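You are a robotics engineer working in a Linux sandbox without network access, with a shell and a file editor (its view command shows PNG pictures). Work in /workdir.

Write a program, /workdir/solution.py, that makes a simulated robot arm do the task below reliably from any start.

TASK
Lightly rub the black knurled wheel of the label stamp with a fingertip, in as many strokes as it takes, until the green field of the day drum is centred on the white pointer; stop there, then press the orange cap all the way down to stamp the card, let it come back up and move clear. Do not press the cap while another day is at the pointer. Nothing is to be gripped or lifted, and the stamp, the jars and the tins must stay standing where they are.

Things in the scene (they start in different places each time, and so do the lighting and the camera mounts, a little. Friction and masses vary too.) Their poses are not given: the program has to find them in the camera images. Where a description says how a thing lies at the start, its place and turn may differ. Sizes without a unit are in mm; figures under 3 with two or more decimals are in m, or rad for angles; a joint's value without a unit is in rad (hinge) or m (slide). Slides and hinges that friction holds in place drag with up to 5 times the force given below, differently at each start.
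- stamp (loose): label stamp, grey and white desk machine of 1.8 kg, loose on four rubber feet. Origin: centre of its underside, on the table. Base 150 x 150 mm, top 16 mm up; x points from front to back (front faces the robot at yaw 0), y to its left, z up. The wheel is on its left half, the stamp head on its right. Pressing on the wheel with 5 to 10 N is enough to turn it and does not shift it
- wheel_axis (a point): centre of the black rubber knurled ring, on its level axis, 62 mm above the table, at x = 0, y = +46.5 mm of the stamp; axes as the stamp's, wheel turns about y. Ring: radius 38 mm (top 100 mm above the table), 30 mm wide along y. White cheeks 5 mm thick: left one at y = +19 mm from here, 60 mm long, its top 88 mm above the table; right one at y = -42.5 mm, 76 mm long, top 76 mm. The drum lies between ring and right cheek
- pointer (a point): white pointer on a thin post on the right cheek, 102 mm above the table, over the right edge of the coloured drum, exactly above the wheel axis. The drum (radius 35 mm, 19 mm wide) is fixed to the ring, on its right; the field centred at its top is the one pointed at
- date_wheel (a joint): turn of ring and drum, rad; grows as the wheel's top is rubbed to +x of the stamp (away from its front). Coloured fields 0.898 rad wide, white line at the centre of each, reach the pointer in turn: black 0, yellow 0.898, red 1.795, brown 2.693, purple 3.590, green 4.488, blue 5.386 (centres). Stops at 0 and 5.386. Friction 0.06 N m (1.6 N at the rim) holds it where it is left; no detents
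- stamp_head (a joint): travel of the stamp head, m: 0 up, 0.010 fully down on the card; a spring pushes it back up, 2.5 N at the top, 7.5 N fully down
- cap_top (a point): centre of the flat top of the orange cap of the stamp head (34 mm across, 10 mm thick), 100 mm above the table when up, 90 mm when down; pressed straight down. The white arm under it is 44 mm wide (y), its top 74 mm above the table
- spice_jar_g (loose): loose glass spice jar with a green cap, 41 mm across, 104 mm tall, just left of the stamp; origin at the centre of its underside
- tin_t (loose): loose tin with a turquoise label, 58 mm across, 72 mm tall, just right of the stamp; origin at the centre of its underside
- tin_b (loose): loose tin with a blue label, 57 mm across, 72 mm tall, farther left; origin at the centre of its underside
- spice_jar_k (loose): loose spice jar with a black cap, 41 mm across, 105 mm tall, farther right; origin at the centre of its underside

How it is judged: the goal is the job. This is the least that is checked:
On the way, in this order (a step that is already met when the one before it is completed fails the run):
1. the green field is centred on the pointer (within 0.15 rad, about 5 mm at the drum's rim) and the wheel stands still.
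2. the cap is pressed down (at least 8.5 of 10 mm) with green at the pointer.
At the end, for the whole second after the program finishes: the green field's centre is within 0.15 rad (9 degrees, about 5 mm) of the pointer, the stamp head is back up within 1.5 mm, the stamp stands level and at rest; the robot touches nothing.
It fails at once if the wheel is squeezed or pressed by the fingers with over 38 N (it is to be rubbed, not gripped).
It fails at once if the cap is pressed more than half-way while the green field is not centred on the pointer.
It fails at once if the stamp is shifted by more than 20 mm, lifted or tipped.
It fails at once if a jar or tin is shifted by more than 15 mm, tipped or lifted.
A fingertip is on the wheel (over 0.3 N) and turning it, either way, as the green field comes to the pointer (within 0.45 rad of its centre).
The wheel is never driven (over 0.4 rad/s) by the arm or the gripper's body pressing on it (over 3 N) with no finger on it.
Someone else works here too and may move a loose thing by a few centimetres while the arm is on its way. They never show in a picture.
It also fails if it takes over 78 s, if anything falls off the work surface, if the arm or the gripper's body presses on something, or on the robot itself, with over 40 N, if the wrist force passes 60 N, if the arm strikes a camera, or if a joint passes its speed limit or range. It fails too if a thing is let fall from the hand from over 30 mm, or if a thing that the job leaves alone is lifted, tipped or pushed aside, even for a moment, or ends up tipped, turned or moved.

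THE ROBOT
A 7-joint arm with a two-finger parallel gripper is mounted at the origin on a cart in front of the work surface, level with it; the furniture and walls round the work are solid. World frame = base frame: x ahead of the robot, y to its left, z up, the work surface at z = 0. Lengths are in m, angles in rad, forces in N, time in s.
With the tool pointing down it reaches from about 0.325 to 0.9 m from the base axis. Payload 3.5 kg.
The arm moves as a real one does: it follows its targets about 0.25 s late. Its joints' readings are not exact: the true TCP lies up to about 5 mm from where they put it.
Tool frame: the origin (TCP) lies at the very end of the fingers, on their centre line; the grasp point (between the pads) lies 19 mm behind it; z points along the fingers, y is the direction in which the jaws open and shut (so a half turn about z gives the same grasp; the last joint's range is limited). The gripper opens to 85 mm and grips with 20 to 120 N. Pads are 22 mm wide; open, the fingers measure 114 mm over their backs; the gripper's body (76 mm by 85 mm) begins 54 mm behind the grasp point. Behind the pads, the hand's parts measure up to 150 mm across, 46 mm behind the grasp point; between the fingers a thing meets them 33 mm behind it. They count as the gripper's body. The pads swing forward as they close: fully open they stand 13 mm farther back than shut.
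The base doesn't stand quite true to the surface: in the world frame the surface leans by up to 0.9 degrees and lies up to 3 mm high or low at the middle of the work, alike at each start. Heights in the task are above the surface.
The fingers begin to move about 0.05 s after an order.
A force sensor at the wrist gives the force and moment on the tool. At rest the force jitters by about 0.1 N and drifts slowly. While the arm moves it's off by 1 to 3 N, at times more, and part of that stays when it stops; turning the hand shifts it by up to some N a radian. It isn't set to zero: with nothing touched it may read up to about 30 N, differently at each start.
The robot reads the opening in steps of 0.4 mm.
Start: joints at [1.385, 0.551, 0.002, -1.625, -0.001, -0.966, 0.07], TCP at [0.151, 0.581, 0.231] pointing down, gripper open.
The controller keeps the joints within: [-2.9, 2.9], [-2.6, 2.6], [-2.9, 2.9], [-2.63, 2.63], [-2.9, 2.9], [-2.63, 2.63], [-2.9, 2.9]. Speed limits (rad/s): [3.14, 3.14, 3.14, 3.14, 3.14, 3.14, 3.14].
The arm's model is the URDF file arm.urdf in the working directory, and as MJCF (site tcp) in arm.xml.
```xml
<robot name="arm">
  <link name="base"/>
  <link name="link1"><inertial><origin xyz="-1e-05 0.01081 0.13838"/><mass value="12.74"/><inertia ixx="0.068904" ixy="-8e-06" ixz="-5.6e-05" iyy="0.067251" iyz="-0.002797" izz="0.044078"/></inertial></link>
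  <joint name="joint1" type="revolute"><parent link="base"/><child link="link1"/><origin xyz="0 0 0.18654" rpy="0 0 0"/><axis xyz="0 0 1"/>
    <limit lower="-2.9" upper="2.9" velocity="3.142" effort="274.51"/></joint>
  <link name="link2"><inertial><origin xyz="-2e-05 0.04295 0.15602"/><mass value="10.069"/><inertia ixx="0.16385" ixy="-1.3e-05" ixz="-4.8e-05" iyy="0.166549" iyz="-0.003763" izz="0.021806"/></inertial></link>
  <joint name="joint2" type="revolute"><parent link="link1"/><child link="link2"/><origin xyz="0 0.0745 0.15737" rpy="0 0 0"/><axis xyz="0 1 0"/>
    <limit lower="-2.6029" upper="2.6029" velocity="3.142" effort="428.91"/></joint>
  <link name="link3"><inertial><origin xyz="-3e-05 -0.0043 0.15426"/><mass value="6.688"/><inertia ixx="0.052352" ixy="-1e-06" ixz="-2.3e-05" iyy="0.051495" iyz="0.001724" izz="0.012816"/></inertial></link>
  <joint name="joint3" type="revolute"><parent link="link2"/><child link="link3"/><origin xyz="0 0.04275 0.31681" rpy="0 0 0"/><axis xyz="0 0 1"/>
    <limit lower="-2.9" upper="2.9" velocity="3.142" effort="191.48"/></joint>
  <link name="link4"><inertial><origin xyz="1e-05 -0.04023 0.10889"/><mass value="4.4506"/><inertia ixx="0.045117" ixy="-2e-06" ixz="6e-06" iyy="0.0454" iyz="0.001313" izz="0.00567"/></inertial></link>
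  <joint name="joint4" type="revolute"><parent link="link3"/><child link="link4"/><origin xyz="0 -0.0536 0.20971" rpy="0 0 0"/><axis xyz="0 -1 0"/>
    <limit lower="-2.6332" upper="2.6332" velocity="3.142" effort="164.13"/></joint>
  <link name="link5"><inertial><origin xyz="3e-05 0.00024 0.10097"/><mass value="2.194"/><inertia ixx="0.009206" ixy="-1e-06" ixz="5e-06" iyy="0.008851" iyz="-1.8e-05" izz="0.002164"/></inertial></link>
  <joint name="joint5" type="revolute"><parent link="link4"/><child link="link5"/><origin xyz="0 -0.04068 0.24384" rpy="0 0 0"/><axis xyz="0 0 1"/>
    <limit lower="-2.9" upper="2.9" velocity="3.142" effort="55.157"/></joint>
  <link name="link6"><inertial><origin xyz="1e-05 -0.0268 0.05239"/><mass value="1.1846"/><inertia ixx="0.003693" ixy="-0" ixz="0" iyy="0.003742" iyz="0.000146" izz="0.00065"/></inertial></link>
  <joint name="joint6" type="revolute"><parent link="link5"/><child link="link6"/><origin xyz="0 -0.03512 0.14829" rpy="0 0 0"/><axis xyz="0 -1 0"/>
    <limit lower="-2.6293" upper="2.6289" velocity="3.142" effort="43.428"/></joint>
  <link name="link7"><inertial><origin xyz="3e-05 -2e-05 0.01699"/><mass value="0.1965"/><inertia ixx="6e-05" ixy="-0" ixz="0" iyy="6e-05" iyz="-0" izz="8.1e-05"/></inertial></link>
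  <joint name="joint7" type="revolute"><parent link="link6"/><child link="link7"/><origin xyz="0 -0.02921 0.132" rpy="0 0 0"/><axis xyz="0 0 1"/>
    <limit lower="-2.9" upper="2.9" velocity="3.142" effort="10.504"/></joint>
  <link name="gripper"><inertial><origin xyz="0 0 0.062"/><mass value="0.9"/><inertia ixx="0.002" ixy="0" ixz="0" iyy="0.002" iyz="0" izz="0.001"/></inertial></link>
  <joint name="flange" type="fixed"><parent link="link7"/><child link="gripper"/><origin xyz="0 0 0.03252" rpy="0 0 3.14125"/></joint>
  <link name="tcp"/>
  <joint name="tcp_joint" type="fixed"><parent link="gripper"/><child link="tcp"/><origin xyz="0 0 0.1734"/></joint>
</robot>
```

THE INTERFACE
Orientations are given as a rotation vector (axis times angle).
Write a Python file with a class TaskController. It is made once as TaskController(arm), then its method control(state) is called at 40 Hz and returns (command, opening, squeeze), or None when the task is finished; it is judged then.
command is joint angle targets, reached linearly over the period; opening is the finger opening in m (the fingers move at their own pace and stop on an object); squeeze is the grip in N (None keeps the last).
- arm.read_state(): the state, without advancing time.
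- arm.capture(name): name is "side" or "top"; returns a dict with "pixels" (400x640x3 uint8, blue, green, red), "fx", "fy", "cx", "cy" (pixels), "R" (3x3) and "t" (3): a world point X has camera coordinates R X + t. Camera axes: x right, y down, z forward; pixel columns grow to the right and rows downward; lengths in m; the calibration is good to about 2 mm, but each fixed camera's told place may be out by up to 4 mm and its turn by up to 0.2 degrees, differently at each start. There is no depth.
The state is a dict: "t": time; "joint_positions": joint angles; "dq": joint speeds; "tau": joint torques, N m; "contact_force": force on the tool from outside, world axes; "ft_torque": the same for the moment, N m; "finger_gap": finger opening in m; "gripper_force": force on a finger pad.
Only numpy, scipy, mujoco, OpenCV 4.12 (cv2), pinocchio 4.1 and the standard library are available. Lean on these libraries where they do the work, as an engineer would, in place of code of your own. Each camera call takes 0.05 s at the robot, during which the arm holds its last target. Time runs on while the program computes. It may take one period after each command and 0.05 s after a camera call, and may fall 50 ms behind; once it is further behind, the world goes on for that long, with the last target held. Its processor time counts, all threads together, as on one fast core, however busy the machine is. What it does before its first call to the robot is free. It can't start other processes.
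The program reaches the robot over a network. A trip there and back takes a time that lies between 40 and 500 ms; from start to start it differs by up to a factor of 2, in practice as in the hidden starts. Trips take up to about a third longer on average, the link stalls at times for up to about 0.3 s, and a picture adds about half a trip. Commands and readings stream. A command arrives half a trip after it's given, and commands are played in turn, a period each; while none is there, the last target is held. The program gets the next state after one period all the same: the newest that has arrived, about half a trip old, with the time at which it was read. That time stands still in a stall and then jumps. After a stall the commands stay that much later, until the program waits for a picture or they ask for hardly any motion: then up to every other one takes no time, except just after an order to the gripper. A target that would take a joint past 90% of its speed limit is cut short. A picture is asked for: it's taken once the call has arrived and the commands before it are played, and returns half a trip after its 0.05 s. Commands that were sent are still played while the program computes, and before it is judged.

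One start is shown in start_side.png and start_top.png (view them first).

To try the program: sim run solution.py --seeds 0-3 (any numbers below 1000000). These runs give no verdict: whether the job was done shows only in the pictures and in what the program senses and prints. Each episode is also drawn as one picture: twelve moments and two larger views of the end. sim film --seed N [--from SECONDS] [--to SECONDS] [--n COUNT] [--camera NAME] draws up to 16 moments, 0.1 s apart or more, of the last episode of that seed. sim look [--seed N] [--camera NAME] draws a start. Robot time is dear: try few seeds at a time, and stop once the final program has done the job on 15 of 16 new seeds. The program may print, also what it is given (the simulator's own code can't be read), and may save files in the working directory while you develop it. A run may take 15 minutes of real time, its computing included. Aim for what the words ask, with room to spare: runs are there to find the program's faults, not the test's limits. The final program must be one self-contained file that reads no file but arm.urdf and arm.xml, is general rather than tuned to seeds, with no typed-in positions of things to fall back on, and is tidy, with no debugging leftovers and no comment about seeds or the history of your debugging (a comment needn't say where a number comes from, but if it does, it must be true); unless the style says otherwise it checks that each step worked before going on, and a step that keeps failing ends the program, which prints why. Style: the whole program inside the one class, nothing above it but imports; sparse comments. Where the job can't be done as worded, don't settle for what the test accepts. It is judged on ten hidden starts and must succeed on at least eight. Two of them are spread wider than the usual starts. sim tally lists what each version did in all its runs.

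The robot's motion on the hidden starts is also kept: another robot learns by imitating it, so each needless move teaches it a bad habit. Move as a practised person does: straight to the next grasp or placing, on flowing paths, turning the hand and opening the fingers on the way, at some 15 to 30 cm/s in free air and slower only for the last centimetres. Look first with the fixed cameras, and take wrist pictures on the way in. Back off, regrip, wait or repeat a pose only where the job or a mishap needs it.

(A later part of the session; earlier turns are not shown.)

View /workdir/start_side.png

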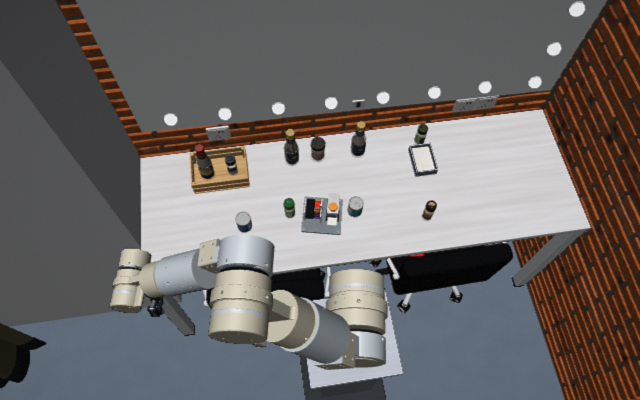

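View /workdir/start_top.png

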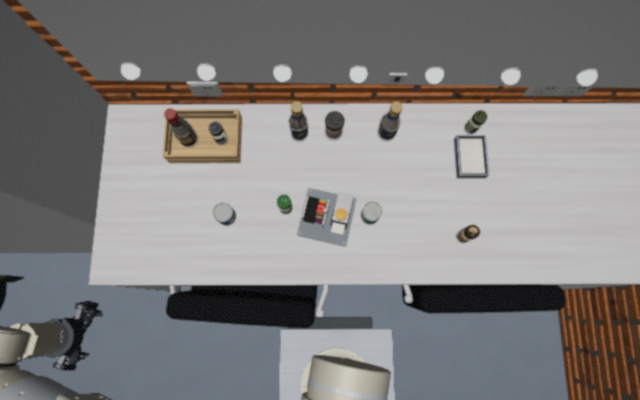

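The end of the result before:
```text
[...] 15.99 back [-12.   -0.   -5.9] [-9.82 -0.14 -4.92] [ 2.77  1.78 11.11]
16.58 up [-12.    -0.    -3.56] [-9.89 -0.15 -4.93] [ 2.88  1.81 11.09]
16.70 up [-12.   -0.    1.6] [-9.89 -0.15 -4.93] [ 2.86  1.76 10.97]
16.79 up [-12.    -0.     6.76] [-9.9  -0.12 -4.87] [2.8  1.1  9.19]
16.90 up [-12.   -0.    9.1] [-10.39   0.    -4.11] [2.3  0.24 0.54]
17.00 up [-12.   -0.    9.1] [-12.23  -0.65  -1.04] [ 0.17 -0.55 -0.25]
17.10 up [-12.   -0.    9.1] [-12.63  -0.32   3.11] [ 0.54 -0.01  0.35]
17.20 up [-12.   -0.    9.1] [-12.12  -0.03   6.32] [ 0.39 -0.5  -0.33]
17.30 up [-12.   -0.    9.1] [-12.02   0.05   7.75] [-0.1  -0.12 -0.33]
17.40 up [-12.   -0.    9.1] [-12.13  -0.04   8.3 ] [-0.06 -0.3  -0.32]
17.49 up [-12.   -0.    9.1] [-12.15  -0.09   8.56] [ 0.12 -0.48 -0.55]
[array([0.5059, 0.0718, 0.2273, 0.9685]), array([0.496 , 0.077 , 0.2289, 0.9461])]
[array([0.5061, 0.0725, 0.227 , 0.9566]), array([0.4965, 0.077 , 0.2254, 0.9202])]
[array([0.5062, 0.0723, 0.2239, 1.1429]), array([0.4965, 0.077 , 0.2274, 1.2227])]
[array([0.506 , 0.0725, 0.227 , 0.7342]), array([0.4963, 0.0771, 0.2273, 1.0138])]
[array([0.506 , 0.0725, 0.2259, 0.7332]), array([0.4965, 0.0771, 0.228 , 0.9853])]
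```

```bash
cd /workdir; cat > dev/k.py <<'E'
import pickle,numpy as np,sys,mujoco
sys.path.insert(0,'dev');import probe
from scipy.spatial.transform import Rotation as Ro
np.set_printoptions(precision=3,suppress=True,linewidth=150)
log,caps,(p,W,Rz)=pickle.load(open('dev/probe.pkl','rb'))
class A:
    def read_state(s):return log[0]
c=probe.TaskController(A());c.q=np.array([0.78460534,0.77018074,-0.26969515,-1.95053904,-0.4874264,-0.68366626,-0.80890346]);R=c.fk(c.q)[1]
L=[l for l in log if l['tag']!='go'];f0=np.mean([l['contact_force'] for l in L[100:180]],0);t0=L[180]['tau']
for l in L:l['qc']=c.ik(l['cmd'],R).copy()
for a,b in((4.4,4.75),(10.6,10.9),(13.5,13.52),(15.95,16.0),(17.7,18)):
    S=[l for l in L if a<l['t']<b]
    if not S: continue
    qc=S[0]['qc'] if a!=13.5 else [l for l in L if l['t']<13.2][-1]['qc']
    dq=np.mean([l['joint_positions'] for l in S],0)-qc;F=np.mean([l['contact_force'] for l in S],0)-f0
    c.fk(qc);J=np.zeros((3,7));mujoco.mj_jac(c.m,c.d,J,None,c.d.site_xpos[0]+Rz@[0,.0095,-.0055],7)
    print(a,'dq',dq*1e3,'\n  JtF',J.T@F,'\n  K',J.T@F/dq)
print(np.std([l['joint_positions']-l['qc'] for l in L if 10.6<l['t']<10.9],0)*1e3)
E
python dev/k.py
```

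```text
4.4 dq [-0.014 -0.202  0.026  0.042  0.038 -0.21  -0.111] 
  JtF [ 0.044  0.052  0.064 -0.11   0.048 -0.027 -0.002] 
  K [-3186.197  -256.622  2431.466 -2652.059  1265.485   128.006    20.274]
10.6 dq [ 0.873 -1.455 -0.69   0.722 -0.608 -3.057 -0.241] 
  JtF [ 2.029 -5.841 -1.527  0.943 -0.346 -1.365 -0.031] 
  K [2325.885 4012.934 2210.942 1306.887  569.043  446.318  128.301]
15.95 dq [ 0.198 -0.078 -1.22   2.627 -3.374 -0.353  0.331] 
  JtF [ 0.905 -5.422 -2.144  3.335 -1.176 -0.249  0.028] 
  K [ 4563.355 69195.963  1757.937  1269.415   348.489   706.394    85.956]
17.7 dq [-0.007  0.217 -0.032 -0.072 -0.037  0.126  0.054] 
  JtF [-0.092  0.315  0.043 -0.354  0.096 -0.077 -0.004] 
  K [13995.092  1452.196 -1340.333  4886.521 -2568.58   -614.449   -79.777]
[0.005 0.005 0.005 0.001 0.003 0.003 0.006]
```

```bash
cd /workdir; cat >> dev/k.py <<'E'
from pl import plot
t=np.array([l['t'] for l in L]);qc=np.array([l['qc'] for l in L]);q=np.array([l['joint_positions'] for l in L]);tau=np.array([l['tau'] for l in L])
JF=[];Gr=[]
for l in L:
    c.fk(l['joint_positions']);mujoco.mj_jac(c.m,c.d,J,None,c.d.site_xpos[0]+Rz@[0,.0095,-.0055],7);JF.append(J.T@(l['contact_force']-f0));mujoco.mj_forward(c.m,c.d);Gr.append(c.d.qfrc_bias.copy())
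JF=np.array(JF);Gr=np.array(Gr)
tt=np.arange(t[0],t[-1],.005);from scipy.signal import lfilter
def ref(D,T):
    u=np.stack([np.interp(tt-D,np.r_[t[0]-1,t],np.r_[qc[0,j],qc[:,j]]) for j in range(7)],1)-qc[0];a=np.exp(-.005/T)
    y=lfilter([1-a],[1,-a],u,axis=0)+qc[0];return np.stack([np.interp(t,tt,y[:,j]) for j in range(7)],1)
e=q-ref(.21,.17);K=[3000,4000,2000,1300,450,450,100]
plot([('j%d'%(j+1),np.c_[e[:,j].clip(-.005,.005)*K[j],JF[:,j],-(tau-Gr)[:,j]+(tau-Gr)[100:150,j].mean()]) for j in range(6)],t,'dev/p.png',h=190)
E
python dev/k.py >/dev/null
```

View /workdir/dev/p.png

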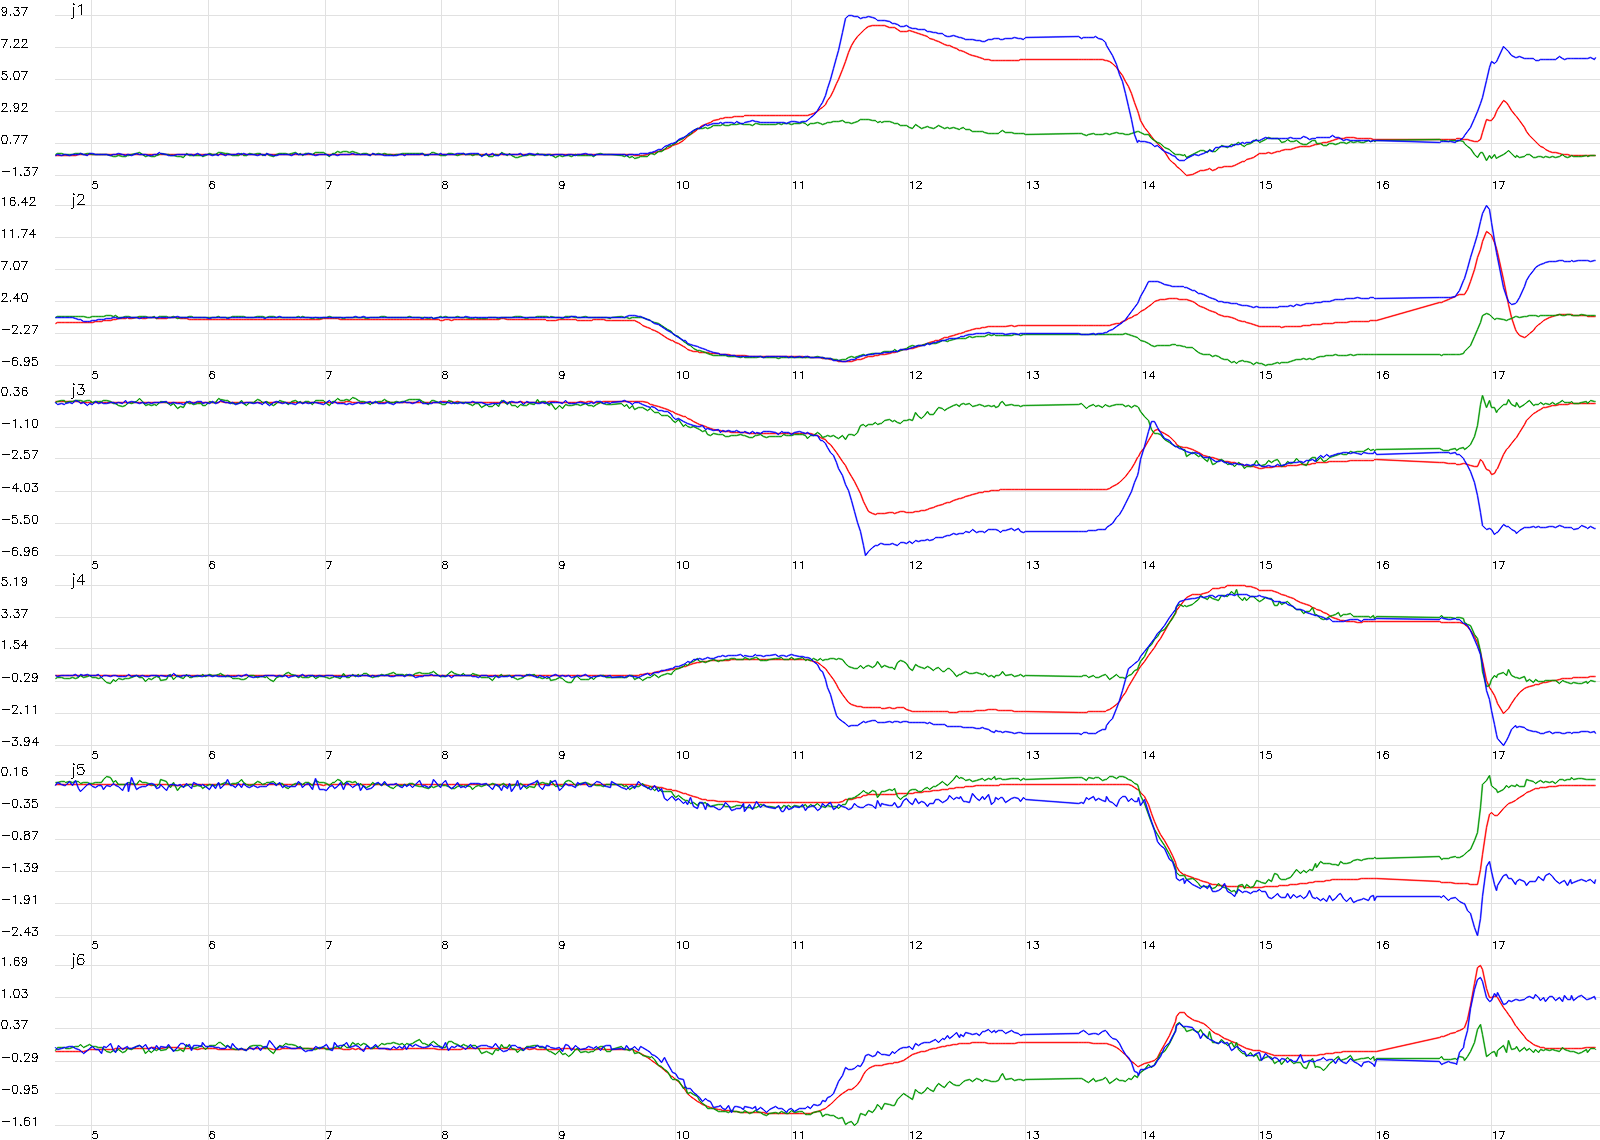

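```bash
cd /workdir; cat > solution.py <<'E'
import os

import cv2
import mujoco
import numpy as np
from scipy.interpolate import BPoly
from scipy.ndimage import gaussian_filter1d, map_coordinates, maximum_filter
from scipy.spatial.transform import Rotation


class TaskController:
    """Rubs the day wheel round to green with the shut fingertips, then presses the cap.

    The hand leans to the stamp's left, which keeps the drum in the cameras' view.
    Contact is planned in the stamp's frame, for the fingertips' lowest edge (the "tip").
    """

    DT = 0.025
    TIME_LIMIT = 70.0

    AXIS = np.array([0.0, 0.0465, 0.062])
    CAP = np.array([0.0, -0.040, 0.100])
    RING, DRUM, CAP_TRAVEL = 0.038, 0.035, 0.010
    FIELD, GREEN = 2 * np.pi / 7, 4.488
    AIM, ACCEPT = 0.05, 0.075

    PAD_HALF_WIDTH, TIP_HALF_FLAT = 0.011, 0.003
    JOINT_STIFFNESS = np.array([2500.0, 4000.0, 2000.0, 1300.0, 500.0, 450.0, 100.0])
    CONTACT_GIVE = 7e-5  # m/N that the joint readings do not show
    TOUCH_FORCE, BOTTOM_FORCE, FORCE_LIMIT = 1.5, 11.5, 28.0

    # A stroke's span along the rim. It lies mostly past the top, where pressing offsets the drag.
    STROKE_FROM, STROKE_TO, STROKE_END = -0.019, 0.030, 0.034
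    LANE = 0.0485
    HOVER = 0.122

    # Rough colours (BGR): table, base side, base top, dark parts, card, white side, white top,
    # cap, ring, drum; then the drum's seven fields and their white line.
    PART_COLOURS = np.array([[185, 185, 188], [75, 75, 72], [123, 119, 112], [58, 58, 58], [185, 185, 187],
                             [85, 85, 85], [185, 188, 187], [65, 125, 200], [30, 30, 30], [60, 70, 120]], float)
    FIELD_COLOURS = np.array([[30, 30, 30], [60, 190, 205], [42, 45, 185], [42, 60, 95], [105, 42, 80],
                              [55, 140, 50], [170, 75, 40], [190, 190, 190]], float)
    BLUR = {"top": 0.7, "side": 0.45}
    TRUST = {"top": 0.6, "side": 0.4}

    class Failure(Exception):
        pass

    def __init__(self, arm):
        cv2.setNumThreads(1)
        self.arm = arm
        folder = "." if os.path.exists("arm.xml") else "/workdir"
        self.model = mujoco.MjModel.from_xml_path(os.path.join(folder, "arm.xml"))
        self.data = mujoco.MjData(self.model)
        self._build_stamp_model()
        self._build_drum_model()

        self.views, self.view_error = {}, {}
        self.origin, self.axes, self.angle = None, None, None
        self.centre = self.AXIS[::2].copy()
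        self.centre_cov = np.eye(2) * 0.004 ** 2
        self.rim_known = self.touching = False
        self.pressure, self.drag, self.trim, self.along = 8.0, 3.0, 0.0, 0.0

        self.state = arm.read_state()
        self.fresh = True
        self.bias = np.array(self.state["contact_force"])
        self.q = np.array(self.state["joint_positions"])
        self.target, self.hand = self._kinematics(self.q)
        self.steps = self._run()

    def control(self, state):
        self.fresh = state["t"] > self.state["t"]
        self.state = state
        q = next(self.steps, None)
        return None if q is None else (q, 0.0, 40.0)

    # ------------------------------------------------------------------ the job

    def _run(self):
        try:
            self._survey()
            yield from self._approach()
            yield from self._set_day()
            yield from self._stamp()
            print(f"Stamped with green {self.angle - self.GREEN:+.3f} rad from the pointer.")
        except self.Failure as why:
            print(f"Stopped: {why}")
        if self.origin is not None:
            yield from self._glide([self.target + [0, 0, 0.03], self.target + [0, 0, 0.04] - 0.05 * self.hand[:, 2]], 0.2)
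            yield from self._hold(0.3)

    def _approach(self):
        for _ in range(5):
            start, _ = self._plan_stroke()
            hover = self._world([self._rim(start)[0][0], self.HOVER])
            way = hover - self.target
            rise = np.array([0, 0, min(0.06, 0.3 * np.linalg.norm(way))])
            yield from self._glide([self.target + 0.35 * way + rise, hover - 0.08 * way + rise, hover],
                                   0.27, self._working_hand())
            if not (yield from self._look()):
                return
        raise self.Failure("the stamp does not stay in one place")

    def _set_day(self):
        poor_strokes = 0
        while True:
            error = self.GREEN - self.angle
            if abs(error) <= (self.AIM if self.touching else self.ACCEPT):
                if not self.touching:
                    return
                yield from self._lift()
                moved = yield from self._look()
            else:
                travel = error * self.RING
                if not (self.touching and self.STROKE_FROM < np.sign(error) * (self.along + travel) < self.STROKE_END):
                    start, travel = self._plan_stroke()
                    yield from self._swing_to(start)
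                    yield from self._touch()
                before = self.angle
                done = (yield from self._rub(travel)) if self.touching else 0.0
                if not self.touching:
                    yield from self._lift()
                moved = yield from self._look()
                if not done or (abs(done) > 0.006 and (self.angle - before) * self.RING / done < 0.6):
                    poor_strokes += 1
                    self.pressure = min(self.pressure + 2.0, 14.0)
                    if poor_strokes > 5:
                        raise self.Failure("the wheel does not follow the fingertip")
            if moved:
                yield from self._lift()
                yield from self._approach()

    def _plan_stroke(self):
        """Start and travel along the rim of the next of the equal strokes still needed."""
        left = (self.GREEN - self.angle) * self.RING
        span = self.STROKE_TO - self.STROKE_FROM
        travel = left / max(1, np.ceil(abs(left) / span))
        return travel * self.STROKE_FROM / span, travel

    def _stamp(self):
        for _ in range(3):
            top = self.CAP + [0, 0, self.centre[1] - self.AXIS[2]]
            top[0] += self.centre[0]
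            above = self.origin + self.axes @ top
            up = np.array([0, 0, 1.0])
            yield from self._glide([self.target + 0.015 * up, above + 0.04 * up, above + 0.006 * up], 0.16, flow=0.02)
            if (yield from self._press(above)):
                return
            yield from self._glide([above + 0.03 * up], 0.1)
            yield from self._approach()
            yield from self._set_day()
        raise self.Failure("the cap does not go all the way down")

    def _press(self, top):
        """Pushes down until the head's stop is felt; true if that is one full travel below the top."""
        for _ in range(int(5 / self.DT)):
            tip, force = self._sense()
            height = tip[2] - top[2]
            if height > 0.003:
                self._tare()
            if force[2] > self.BOTTOM_FORCE:
                yield from self._hold(0.1)
                return abs(height + self.CAP_TRAVEL) < 0.004
            if height < -self.CAP_TRAVEL - 0.006:
                break
            floor = min(top[2] - self.CAP_TRAVEL - 0.001, tip[2] - 0.003)
            step = np.clip(0.3 * (self.target[2] - floor), 0, 0.02 * self.DT)
            yield self._command(self.target - [0, 0, step])
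        return False

    # ------------------------------------------------------------------ fingertip on the wheel

    def _rim(self, along):
        """Tip position (x, z) and outward normal at a distance along the rim from its top."""
        flat = np.clip(along, -self.TIP_HALF_FLAT, self.TIP_HALF_FLAT)
        turn = (along - flat) / self.RING
        normal = np.array([np.sin(turn), np.cos(turn)])
        return self.centre + [flat, 0] + self.RING * normal, normal

    def _on_rim(self, point):
        """Distance along the rim, clearance and normal for a tip position in the world."""
        x, z = ((point - self.origin) @ self.axes)[::2] - self.centre
        flat = np.clip(x, -self.TIP_HALF_FLAT, self.TIP_HALF_FLAT)
        radius = np.hypot(x - flat, z)
        return flat + self.RING * np.arctan2(x - flat, z), radius - self.RING, np.array([x - flat, z]) / radius

    def _world(self, xz):
        return self.origin + self.axes @ [xz[0], self.LANE, xz[1]]

    def _feel(self):
        """Refines the wheel's centre from the contact; returns the normal and tangential force."""
        tip, force = self._sense()
        _, gap, normal = self._on_rim(tip)
        tangent = np.array([normal[1], -normal[0]])
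        force = (force @ self.axes)[::2]
        if self.fresh and force @ normal > self.TOUCH_FORCE:
            self.centre_cov += np.eye(2) * 2e-5 ** 2
            gain = self.centre_cov @ normal / (normal @ self.centre_cov @ normal + 0.0004 ** 2)
            self.centre += gain * gap
            self.along -= tangent @ gain * gap
            self.centre_cov -= np.outer(gain, normal @ self.centre_cov)
        return force @ normal, force @ tangent

    def _pressing_target(self, drag):
        point, normal = self._rim(self.along)
        force = self.pressure * normal - drag * np.array([normal[1], -normal[0]])
        jacobian = self._jacobian(self.q)[:3]
        give = jacobian / self.JOINT_STIFFNESS @ jacobian.T + self.CONTACT_GIVE * np.eye(3)
        return self._world(point - self.trim * normal) - give @ self.axes[:, ::2] @ force

    def _swing_to(self, along):
        """Carries the tip over the wheel to just off the rim."""
        point, normal = self._rim(along)
        if self.touching:
            start, depth, _ = self._on_rim(self.target)
            path = []
            for u, height in BPoly(np.array([[0, depth], [0, 0.014], [0.5, 0.012], [1, 0.012], [1, 0.001]])[:, None],
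                                   [0, 1])(np.linspace(0, 1, 60)):
                point, normal = self._rim(start + u * (along - start))
                path.append(self._world(point + height * normal))
            yield from self._follow(np.array(path), 0.12, flow=0.015)
        else:
            clearance = 0.002 if self.rim_known else 0.007
            yield from self._glide([self._world(point + 0.016 * normal), self._world(point + clearance * normal)],
                                   0.06, flow=0.01)
        self.along, self.touching = along, False

    def _touch(self):
        """Sinks onto the rim, never commanding more than a light press beyond the last reading."""
        point, normal = self._rim(self.along)
        out = self.axes[:, ::2] @ normal
        surface = self._world(point)
        for _ in range(int(6 / self.DT)):
            tip, force = self._sense()
            gap = (tip - surface) @ out
            if gap > (0.003 if self.rim_known else 0.010):
                self._tare()
            elif force @ out > self.TOUCH_FORCE:
                self._feel()
                self.touching = self.rim_known = True
                return
            if gap < -0.014:
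                return
            floor = min(gap - 0.0025, -0.001 if self.rim_known else np.inf)
            step = np.clip(0.4 * ((self.target - surface) @ out - floor), 0, 0.015 * self.DT)
            yield self._command(self.target - step * out)

    def _rub(self, travel):
        """Drags the rim along under a light press; returns the distance covered."""
        way = np.sign(travel)
        first = self._on_rim(self._sense()[0])[0]
        self.along = first
        offset = self.target - self._pressing_target(way * self.drag)
        left, speed, settled, lost = abs(travel), 0.0, 0.0, 0.0
        while settled < 0.25:
            pressure, tangential = self._feel()
            lost = lost + self.DT if pressure < self.TOUCH_FORCE else 0.0
            if lost > 1.2:
                self.touching = False
                break
            if self.fresh:
                self.trim = np.clip(self.trim + 2e-4 * (self.pressure - pressure) * self.DT, -0.003, 0.003)
                if abs(travel) - left > 0.008 and speed > 0.01:
                    self.drag += 0.05 * (np.clip(-way * tangential, 1, 10) - self.drag)
            left = max(0.0, min(left, self.STROKE_END - way * self.along))
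            cruise = 0.025 if self.centre_cov[0, 0] < 0.001 ** 2 else 0.014
            speed = min(cruise, speed + 0.08 * self.DT, np.sqrt(2 * 0.05 * left))
            step = min(speed * self.DT, left)
            self.along += way * step
            left -= step
            settled += self.DT * (left == 0)
            offset *= 0.8
            yield self._command(self._pressing_target(way * self.drag) + offset)
        return self.along - first

    def _lift(self):
        self.touching = False
        along, _, normal = self._on_rim(self._sense(guard=False)[0])
        point, _ = self._rim(along)
        off = self._world(point + 0.008 * normal)
        yield from self._glide([off, self._world([point[0], self.centre[1] + self.RING + 0.014]) + 0.5 * (off - self._world(point)) * [1, 1, 0]], 0.08)

    # ------------------------------------------------------------------ arm

    def _kinematics(self, q):
        """Tip position and hand orientation."""
        self.data.qpos[:] = q
        mujoco.mj_kinematics(self.model, self.data)
        hand = self.data.site_xmat[0].reshape(3, 3).copy()
        return self.data.site_xpos[0] + self.PAD_HALF_WIDTH * hand[:, 0], hand

    def _jacobian(self, q):
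        tip, _ = self._kinematics(q)
        mujoco.mj_comPos(self.model, self.data)
        jacobian = np.zeros((6, 7))
        mujoco.mj_jac(self.model, self.data, jacobian[:3], jacobian[3:], tip, self.model.site_bodyid[0])
        return jacobian

    def _working_hand(self):
        """Jaws along the rub, leaning far enough left for the top camera to see the drum."""
        _, y, z = (self.top_camera - self._world(self.centre)) @ self.axes
        lean = np.clip(np.arctan2(y, z) + 0.5, 0.45, 0.72)
        fingers = self.axes @ [0, -np.sin(lean), -np.cos(lean)]
        return np.column_stack([np.cross(self.axes[:, 0], fingers), self.axes[:, 0], fingers])

    def _command(self, tip, hand=None):
        hand = self.hand if hand is None else hand
        q = self.q.copy()
        for _ in range(3):
            at, facing = self._kinematics(q)
            miss = np.r_[tip - at, Rotation.from_matrix(hand @ facing.T).as_rotvec()]
            q += np.linalg.lstsq(self._jacobian(q), miss, rcond=None)[0]
        if np.any(np.abs(q) > self.model.jnt_range[:, 1] - 0.02) or np.abs(q - self.q).max() > 2.5 * self.DT:
            raise self.Failure("the stamp is out of the arm's reach")
        self.q, self.target, self.hand = q, tip, hand
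        return q

    def _glide(self, points, speed, hand=None, flow=0.0):
        """Moves along the Bezier curve from the present target through the given control points."""
        curve = BPoly(np.array([self.target, *points])[:, None], [0, 1])
        yield from self._follow(curve(np.linspace(0, 1, 200)), speed, hand, flow)

    def _follow(self, path, speed, hand=None, flow=0.0):
        """Follows a path with eased ends, arriving with the speed `flow`."""
        length = np.r_[0, np.cumsum(np.linalg.norm(np.diff(path, axis=0), axis=1))]
        first = self.hand
        turn = np.zeros(3) if hand is None else Rotation.from_matrix(hand @ first.T).as_rotvec()
        cruise = max(length[-1] / speed, np.linalg.norm(turn) / 0.8, 0.2)
        ramp = min(0.6, 0.7 * cruise)
        t = np.arange(self.DT / 2, cruise + ramp, self.DT)
        rise, fall = (np.sin(np.pi / 2 * np.clip(x / ramp, 0, 1)) ** 2 for x in (t, cruise + ramp - t))
        pace = rise * (fall + (1 - fall) * flow / speed)
        for u in np.cumsum(pace) / pace.sum():
            tip = np.array([np.interp(u * length[-1], length, x) for x in path.T])
            if self.rim_known and self._on_rim(self._sense(guard=False)[0])[1] > 0.004:
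                self._tare()
            yield self._command(tip, Rotation.from_rotvec(u * turn).as_matrix() @ first)

    def _hold(self, seconds):
        for _ in range(round(seconds / self.DT)):
            yield self.q

    def _tare(self):
        self.bias += 0.15 * (self.state["contact_force"] - self.bias)

    def _sense(self, guard=True):
        """Measured tip position, corrected for the give of the contact, and the force on it."""
        force = self.state["contact_force"] - self.bias
        if guard and np.linalg.norm(force) > self.FORCE_LIMIT:
            raise self.Failure("the fingertip met too much force")
        if guard and self.state["t"] > self.TIME_LIMIT:
            raise self.Failure("time ran out")
        return self._kinematics(self.state["joint_positions"])[0] + self.CONTACT_GIVE * force, force

    # ------------------------------------------------------------------ seeing

    def _survey(self):
        """Finds the stamp in both cameras and averages out their errors."""
        for _ in range(3):
            angles = {}
            for name in ("side", "top"):
                camera = self.arm.capture(name)
                view, angle = self._observe(name, camera)
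                if view is not None:
                    self.views[name], angles[name] = view, angle
            self.top_camera = -camera["R"].T @ camera["t"]
            if len(angles) == 2 and np.linalg.norm(self.views["top"][:2] - self.views["side"][:2]) > 0.025:
                del angles["side"]
            if angles.get("top") is not None:
                pose = np.average([self.views[n][:3] for n in angles], 0, [self.TRUST[n] for n in angles])
                self.view_error = {n: self.views[n][:3] - pose for n in angles}
                self._place(pose)
                self.angle = angles["top"]
                return
            self.views = {}
        raise self.Failure("the cameras do not show the stamp")

    def _place(self, pose):
        self.pose = pose
        self.origin = np.array([pose[0], pose[1], 0.0])
        self.axes = Rotation.from_euler("z", pose[2]).as_matrix()

    def _look(self):
        """Reads the drum and checks the stamp's place; true if the tip has to be brought to it anew."""
        for attempt in range(3):
            for name in sorted(self.view_error, reverse=True):
                view, angle = self._observe(name, self.arm.capture(name))
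                if view is None:
                    continue
                pose = view[:3] - self.view_error[name]
                moved = np.linalg.norm((pose - self.pose) * [1, 1, 0.07]) > 0.004
                if moved or angle is not None:
                    self.views[name] = view
                    self.angle = self.angle if angle is None else angle
                    if moved:
                        self._place(pose)
                        self.centre_cov += np.eye(2) * 0.002 ** 2
                        self.rim_known = False
                    return moved or attempt > 0
            self.touching = False
            yield from self._glide([self.target + [0, 0, 0.03], self.target + self.axes @ [0, 0.06, 0.04]], 0.15)
            yield from self._hold(0.3)
        raise self.Failure("the drum cannot be read")

    def _observe(self, name, camera):
        """The stamp's pose in one camera and the wheel's angle; None for what cannot be made out."""
        hidden = self._arm_mask(camera, self.view_error.get(name, np.zeros(3)))
        known = self.views.get(name)
        view = self._search(camera, hidden)
        if view is None:
            return None, None
        if known is not None:
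            unmoved = np.linalg.norm((view - known)[:3] * [1, 1, 0.03]) < 0.006
            view = known if unmoved else np.r_[view[:3], known[3:]]
        view, colours = self._refine(camera, view, hidden, self.BLUR[name], 5 if known is None else 3)
        if view is None or self._likeness(camera, hidden, view[None])[0] < 0.75:
            return None, None
        return view, self._read_drum(camera, view, hidden, colours)

    @staticmethod
    def _pixels(camera, points):
        p = points @ camera["R"].T + camera["t"]
        return p[..., :2] / p[..., 2:] * [camera["fx"], camera["fy"]] + [camera["cx"], camera["cy"]]

    def _project(self, camera, view, points):
        """Pixels of stamp points; a view is x, y, yaw and the table's lean in x and y."""
        x, y, yaw, lean_x, lean_y = np.moveaxis(view, -1, 0)[..., None]
        a, b, z = points.T
        c, s = np.cos(yaw), np.sin(yaw)
        world = np.broadcast_arrays(x + c * a - s * b + lean_x * z, y + s * a + c * b + lean_y * z, z)
        return self._pixels(camera, np.stack(world, -1))

    def _arm_mask(self, camera, error):
        mask = np.zeros(camera["pixels"].shape[:2], np.uint8)
        _, hand = self._kinematics(self.q)
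        shift = np.r_[error[:2], 0]
        corners = np.array([[1, 1, 1], [1, -1, 1], [-1, 1, 1], [-1, -1, 1]])
        sections = [[0.015, 0.014, 0.003], [0.018, 0.022, -0.03], [0.024, 0.066, -0.065], [0.04, 0.066, -0.09],
                    [0.044, 0.05, -0.17]]
        for pair in zip(sections, sections[1:]):
            points = np.vstack([corners * s for s in pair]) @ hand.T + self.data.site_xpos[0] + shift
            cv2.fillConvexPoly(mask, cv2.convexHull(self._pixels(camera, points).round().astype(np.int32)), 1)
        joints = self.data.xpos[2:] + shift
        for near, far, radius in zip(joints, joints[1:], (0.09, 0.085, 0.075, 0.06, 0.055, 0.045)):
            ends = self._pixels(camera, np.array([near, far])).round().astype(int)
            depth = (np.array([near, far]) @ camera["R"][2] + camera["t"][2]).min()
            cv2.line(mask, tuple(ends[0].tolist()), tuple(ends[1].tolist()), 1, int(2 * radius * camera["fx"] / depth))
        return mask

    def _likeness(self, camera, hidden, views):
        """Correlation of the picture with the stamp's colours at its marks, for each view."""
        u, v = np.moveaxis(self._project(camera, views, self.marks).round().astype(int), -1, 0)
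        u, v = u.clip(0, hidden.shape[1] - 1), v.clip(0, hidden.shape[0] - 1)
        weight = 1.001 - hidden[v, u, None]
        pair = []
        for colours in (camera["pixels"][v, u], self.mark_colours[None]):
            colours = weight * (colours - (weight * colours).sum(1, keepdims=True) / weight.sum(1, keepdims=True))
            pair.append(colours / (np.sqrt((colours ** 2).sum((1, 2), keepdims=True)) + 1e-6))
        return (pair[0] * pair[1]).sum((1, 2)) * (weight.mean((1, 2)) > 0.4)

    def _search(self, camera, hidden):
        """Tries every yaw about each orange spot within reach that could be the cap."""
        blue, green, red = cv2.split(cv2.GaussianBlur(camera["pixels"], (0, 0), 3).astype(np.float32))
        orange = np.minimum(red - blue, 3 * (green - blue))
        v, u = np.nonzero((orange == maximum_filter(orange, 7)) & (orange > 35))
        eye = -camera["R"].T @ camera["t"]
        rays = np.column_stack([(u - camera["cx"]) / camera["fx"], (v - camera["cy"]) / camera["fy"],
                                np.ones(len(u))]) @ camera["R"]
        spots = (eye + rays * (self.CAP[2] - eye[2]) / rays[:, 2:])[:, :2]
        near = (np.linalg.norm(spots, axis=1) < 0.9) & (spots[:, 0] > 0.25)
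        spots = spots[near][np.argsort(-orange[v, u][near])[:12]]
        if not len(spots):
            return None
        yaws = np.linspace(-np.pi, np.pi, 90, endpoint=False)
        views = np.zeros((len(spots), len(yaws), 5))
        views[..., :2] = spots[:, None] - Rotation.from_euler("z", yaws[:, None]).apply(self.CAP)[:, :2]
        views[..., 2] = yaws
        views = views.reshape(-1, 5)
        scores = self._likeness(camera, hidden, views)
        return views[scores.argmax()] if scores.max() > 0.6 else None

    def _build_stamp_model(self):
        def box(side, top, x, y, z):
            corners = np.array([[a, b, c] for c in z for a in x for b in y]) / 1000
            return [(side, corners), (top, corners[4:])]

        def roller(colour, radius, y):
            return [(colour, np.array([[radius * c, b / 1000, self.AXIS[2] + radius * s] for c, s in circle for b in y]))]

        circle = [(np.cos(a), np.sin(a)) for a in np.linspace(0, 2 * np.pi, 24, endpoint=False)]
        cap = np.array([self.CAP + [0.0165 * c, 0.0165 * s, z] for c, s in circle for z in (-0.01, 0)])
        head = (box(1, 2, (-74.5, 74.5), (-74.5, 74.5), (4, 16)) + box(3, 3, (-25, 24), (-65, -15), (16, 22))
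                + box(4, 4, (-42, 10), (-58, -22), (19, 20)) + box(3, 3, (-15, 15), (-60, -20), (32, 55))
                + box(5, 5, (40, 64), (-62, -18), (16, 74)) + box(5, 6, (-18, 64), (-62, -18), (42, 74)) + [(7, cap)])
        wheel = [box(5, 6, (-38, 38), (1.5, 6.5), (16, 76)), roller(9, self.DRUM, (10, 31)),
                 roller(8, self.RING - 0.0005, (31.5, 61)), box(5, 6, (-30, 30), (63, 68), (16, 88))]
        # Convex parts in drawing order, as seen from the left and from the right.
        self.parts = {True: sum(wheel, head), False: sum(wheel[::-1], head)}

        marks = ([(x, y, 0, 0) for x in (-86, 86) for y in (-55, 0, 55)] + [(x, -86, 0, 0) for x in (-55, 0)]
                 + [(-64, y, 16, 2) for y in (-62, -40, -20, 0, 20, 40, 62)] + [(-50, y, 16, 2) for y in (-5, 20, 45)]
                 + [(x, y, 100 - x * x / 72, 8) for x in (-24, 0, 24) for y in (38, 54)]
                 + [(x, y, 74, 6) for x in (35, 55) for y in (-52, -28)] + [(-34, y, 20, 4) for y in (-48, -32)]
                 + [(x, -40 + y, 100, 7) for x, y in ((9, 0), (-9, 0), (0, 9), (0, -9))])
        self.marks = np.array(marks)[:, :3] / 1000
        self.mark_colours = self.PART_COLOURS[[m[3] for m in marks]]

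    def _render(self, camera, view, corner, shape, from_left, blur):
        """Share of each pixel of a window that each part colour covers."""
        fine, count = 4, len(self.PART_COLOURS)
        labels = np.zeros((shape[0] * fine, shape[1] * fine), np.uint8)
        colours, shapes = zip(*self.parts[from_left])
        pixels = ((self._project(camera, view, np.vstack(shapes)) - corner + 0.5) * fine - 0.5) * 16
        outlines = np.split(pixels.round().astype(np.int32), np.cumsum([len(s) for s in shapes]))
        for colour, outline in zip(colours, outlines):
            cv2.fillConvexPoly(labels, cv2.convexHull(outline), colour, shift=4)
        cover = [cv2.resize(cv2.compare(labels, k, cv2.CMP_EQ), shape[::-1], interpolation=cv2.INTER_AREA)
                 for k in range(count)]
        return cv2.GaussianBlur(cv2.merge(cover).astype(np.float32) / 255, (5, 5), blur).reshape(-1, count)

    def _refine(self, camera, view, hidden, blur, free):
        """Robust Gauss-Newton fit of the drawn stamp to the picture, over the first `free` parameters."""
        bounds = np.array([[x, y, z] for x in (-0.084, 0.084) for y in (-0.084, 0.084) for z in (0, 0.06)])
        outline = self._project(camera, view, bounds).astype(int)
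        low, high = np.maximum(outline.min(0), 0), outline.max(0) + 1
        window = np.s_[low[1]:high[1], low[0]:high[0]]
        shape = hidden[window].shape
        if min(shape) < 20:
            return None, None
        picture = camera["pixels"][window].reshape(-1, 3).astype(np.float32)
        eye = -camera["R"].T @ camera["t"]
        from_left = bool((eye[:2] - view[:2]) @ [-np.sin(view[2]), np.cos(view[2])] > 0.03)
        steps = np.diag([0.001, 0.001, 0.015, 0.015, 0.015])[:free]
        ridge = 0.3 * np.eye(len(self.PART_COLOURS))

        def draw(v):
            return self._render(camera, v, low, shape, from_left, blur)

        view, robust, slopes = view.copy(), 1.0, None
        for i in range(14):
            cover = draw(view)
            seen = (1 - hidden[window].ravel()) * (cover[:, 9] < 0.1)
            weighted = cover.T * (seen * robust * np.where(cover[:, 0] > 0.999, 0.05, 1))
            colours = np.linalg.solve(weighted @ cover + ridge, weighted @ picture + ridge @ self.PART_COLOURS)
            residual = picture - cover @ colours
            robust = 1 / (1 + (residual ** 2).sum(1) / 40 ** 2)
            if i % 3 == 0:
                slopes = np.stack([((draw(view + s) - draw(view - s)) @ colours).ravel() / 2 for s in steps])
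            weighted = slopes * np.repeat(seen * robust, 3)
            move = np.linalg.solve(weighted @ slopes.T + 10 * np.eye(free), weighted @ residual.ravel())
            view += 1.3 * move @ steps
            if np.abs(move).max() < 0.06:
                break
        return view, colours

    def _build_drum_model(self):
        """Blurred share of each field along the drum's visible side, for every turn of it."""
        self.drum_sight = np.arcsin(np.linspace(-0.9, 0.9, 64))
        self.drum_turns = np.arange(0, 2 * np.pi, 0.01)
        place = (self.drum_turns[:, None] - np.arcsin(np.linspace(-0.9, 0.9, 64 * 5 - 4))) / self.FIELD
        field = np.where(np.abs(place - place.round()) < 0.035, 7, place.round().astype(int) % 7)
        self.drum_basis = gaussian_filter1d(np.eye(8)[field], 10, axis=1, mode="nearest")[:, ::5].copy()

    def _read_drum(self, camera, view, hidden, colours):
        """The wheel's angle that best explains the colours along the drum."""
        eye = -camera["R"].T @ camera["t"] - [view[0], view[1], self.AXIS[2]]
        facing = np.arctan2(eye[:2] @ [np.cos(view[2]), np.sin(view[2])], eye[2])
        around = facing + self.drum_sight
        points = np.array([[self.DRUM * np.sin(a), y, self.AXIS[2] + self.DRUM * np.cos(a)]
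                           for a in around for y in (0.0145, 0.017, 0.0195, 0.022, 0.0245)])
        where = self._project(camera, view, points).T[::-1]
        clear = (map_coordinates(hidden, where, order=0) == 0).reshape(len(around), -1)
        samples = np.stack([map_coordinates(camera["pixels"][..., k], where, float, 1) for k in range(3)], -1)
        samples = (samples.reshape(len(around), -1, 3) * clear[..., None]).sum(1) / clear.sum(1).clip(1)[:, None]
        seen = clear.sum(1).clip(0, 2) / 2
        if seen.mean() < 0.6:
            return None

        # Undo the exposure, using the black ring and the white arm.
        black, white = self.PART_COLOURS[[8, 6]]
        samples = (samples - colours[8]) / (colours[6] - colours[8]) * (white - black)
        expected = self.FIELD_COLOURS - black
        basis = self.drum_basis * (0.45 + 0.55 * np.cos(around))[:, None]
        weight, ridge = seen, 0.6
        for _ in range(2):
            weighted = basis.transpose(0, 2, 1) * weight
            fitted = np.linalg.solve(weighted @ basis + ridge * np.eye(8), weighted @ samples + ridge * expected)
            misfit = ((samples - basis @ fitted) ** 2).sum(2)
            cost = misfit @ weight + ridge * ((fitted - expected) ** 2).sum((1, 2))
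            best = cost.argmin()
            weight = seen / (1 + misfit[best] / 40 ** 2)
        rivals = np.cos(self.drum_turns - self.drum_turns[best]) < np.cos(0.3)
        self.quality = cost[best], cost[rivals].min() / cost[best], seen.mean(), fitted[best] + black
        if cost[rivals].min() < 1.4 * cost[best]:
            return None
        return (self.drum_turns[best] + facing + self.FIELD / 2) % (2 * np.pi) - self.FIELD / 2
E
cat > dev/tv.py <<'E'
import sys,glob,pickle,time,numpy as np
sys.path.insert(0,'.');from solution import *
np.set_printoptions(precision=3,suppress=True,linewidth=170)
q0=np.array([1.385,0.551,0.002,-1.625,-0.001,-0.966,0.07])
class A:
    def read_state(s):return dict(t=0,joint_positions=q0,contact_force=np.zeros(3))
c=TaskController(A());print(c.hand);F=[];V=[]
for f in sorted(glob.glob('dev/cap*.pkl')):
    d=pickle.load(open(f,'rb'))
    for n in('top','side'):
        t=time.process_time();v,a=c._observe(n,d[n]);t=time.process_time()-t
        h=c._arm_mask(d[n],np.zeros(3));s=c._search(d[n],h)
        print(n,v,'%.3f'%(a or -9),np.array(c.quality[:3]),c._likeness(d[n],h,np.array([s,v])),(s-v)[:3],'%.3f'%t);F.append(c.quality[3]);V.append(v)
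print(np.median(F,0),np.mean(V[::2],0),np.mean(V[1::2],0))
E
OMP_NUM_THREADS=1 python dev/tv.py
```

```text
[[ 0.25   0.968 -0.   ]
 [ 0.968 -0.25  -0.   ]
 [-0.    -0.    -1.   ]]
top [ 0.55  -0.074 -0.229  0.021  0.002] 2.002 [11600.455     2.936     1.   ] [0.995 0.994] [0.    0.002 0.019] 0.043
side [ 0.558 -0.074 -0.235 -0.008  0.008] 2.048 [17577.166     2.026     1.   ] [0.992 0.987] [-0.003  0.     0.025] 0.055
top [0.569 0.06  0.079 0.036 0.002] 1.343 [18636.537     2.47      1.   ] [0.99  0.989] [ 0.003  0.001 -0.009] 0.066
side [ 0.563  0.066  0.079 -0.011  0.003] 1.429 [10560.581     3.574     1.   ] [0.986 0.987] [-0.003  0.     0.06 ] 0.080
top [ 0.522  0.179  0.073  0.023 -0.004] 1.249 [16346.113     2.412     1.   ] [0.992 0.992] [ 0.002  0.    -0.003] 0.075
side [ 0.523  0.184  0.072 -0.008  0.002] 1.301 [7679.36     4.701    1.   ] [0.992 0.995] [-0.003  0.002 -0.002] 0.063
top [ 0.514 -0.065 -0.248  0.021  0.011] 2.657 [7146.658    2.888    1.   ] [0.992 0.989] [ 0.002  0.003 -0.031] 0.097
side [ 0.528 -0.061 -0.247 -0.002  0.022] 2.707 [6540.415    3.033    1.   ] [0.974 0.976] [0.001 0.002 0.038] 0.047
top [ 0.466  0.013  0.582  0.019 -0.003] 2.239 [8381.548    2.785    1.   ] [0.996 0.996] [ 0.     0.001 -0.023] 0.172
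side [0.468 0.004 0.582 0.014 0.011] 2.235 [6206.239    3.006    1.   ] [0.986 0.988] [-0.001  0.003 -0.023] 0.078
top [ 0.59  -0.035  0.106  0.022  0.004] 0.896 [17030.843     2.99      1.   ] [0.99  0.988] [0.001 0.    0.034] 0.059
side [ 0.593 -0.038  0.1   -0.01   0.006] 0.897 [13509.496     3.579     1.   ] [0.99  0.985] [-0.003  0.001 -0.03 ] 0.062
top [ 0.467  0.062 -0.135  0.009  0.006] 1.519 [10269.331     2.657     1.   ] [0.991 0.992] [-0.     0.001 -0.004] 0.040
side [ 0.471  0.071 -0.129 -0.007  0.008] 1.533 [6683.536    3.152    1.   ] [0.993 0.991] [-0.002  0.003 -0.011] 0.044
top [0.505 0.072 0.232 0.016 0.005] 0.959 [11679.081     3.829     1.   ] [0.988 0.987] [-0.    -0.     0.047] 0.065
side [ 0.496  0.077  0.228 -0.009  0.006] 0.966 [7609.989    4.813    1.   ] [0.988 0.992] [-0.003  0.     0.051] 0.091
top [ 0.475  0.02   0.006  0.026 -0.001] 1.874 [10656.819     3.073     1.   ] [0.996 0.996] [ 0.003  0.001 -0.006] 0.075
side [ 0.476  0.023  0.005 -0.006  0.003] 1.907 [9052.966    3.395    1.   ] [0.99  0.991] [-0.     0.002 -0.005] 0.048
top [ 0.544  0.004  0.034  0.022 -0.001] 2.150 [13891.435     2.931     1.   ] [0.988 0.987] [ 0.002  0.002 -0.034] 0.060
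side [ 0.547  0.     0.036 -0.006  0.007] 2.183 [11498.224     2.685     1.   ] [0.988 0.988] [-0.    -0.     0.034] 0.064
top [0.486 0.123 0.262 0.029 0.005] 2.529 [14046.098     2.225     1.   ] [0.996 0.996] [ 0.003  0.001 -0.053] 0.094
side [0.488 0.122 0.258 0.005 0.007] 2.535 [9807.3      2.863    1.   ] [0.981 0.978] [-0.001 -0.     0.021] 0.073
top [ 0.514 -0.108 -0.298  0.018 -0.012] 1.279 [11604.196     2.621     1.   ] [0.994 0.994] [ 0.001 -0.001  0.019] 0.062
side [ 0.514 -0.103 -0.3   -0.012  0.007] 1.348 [8722.077    2.557    1.   ] [0.967 0.973] [-0.     0.002 -0.049] 0.047
[[ 30.     30.     30.   ]
 [ 60.    190.    205.   ]
 [ 38.912  43.926 186.325]
 [ 38.135  54.121  91.378]
 [105.     42.     80.   ]
 [ 55.    140.     50.   ]
 [170.     75.     40.   ]
 [175.729 178.473 187.635]] [0.517 0.021 0.039 0.022 0.001] [ 0.519  0.023  0.037 -0.005  0.008]
```

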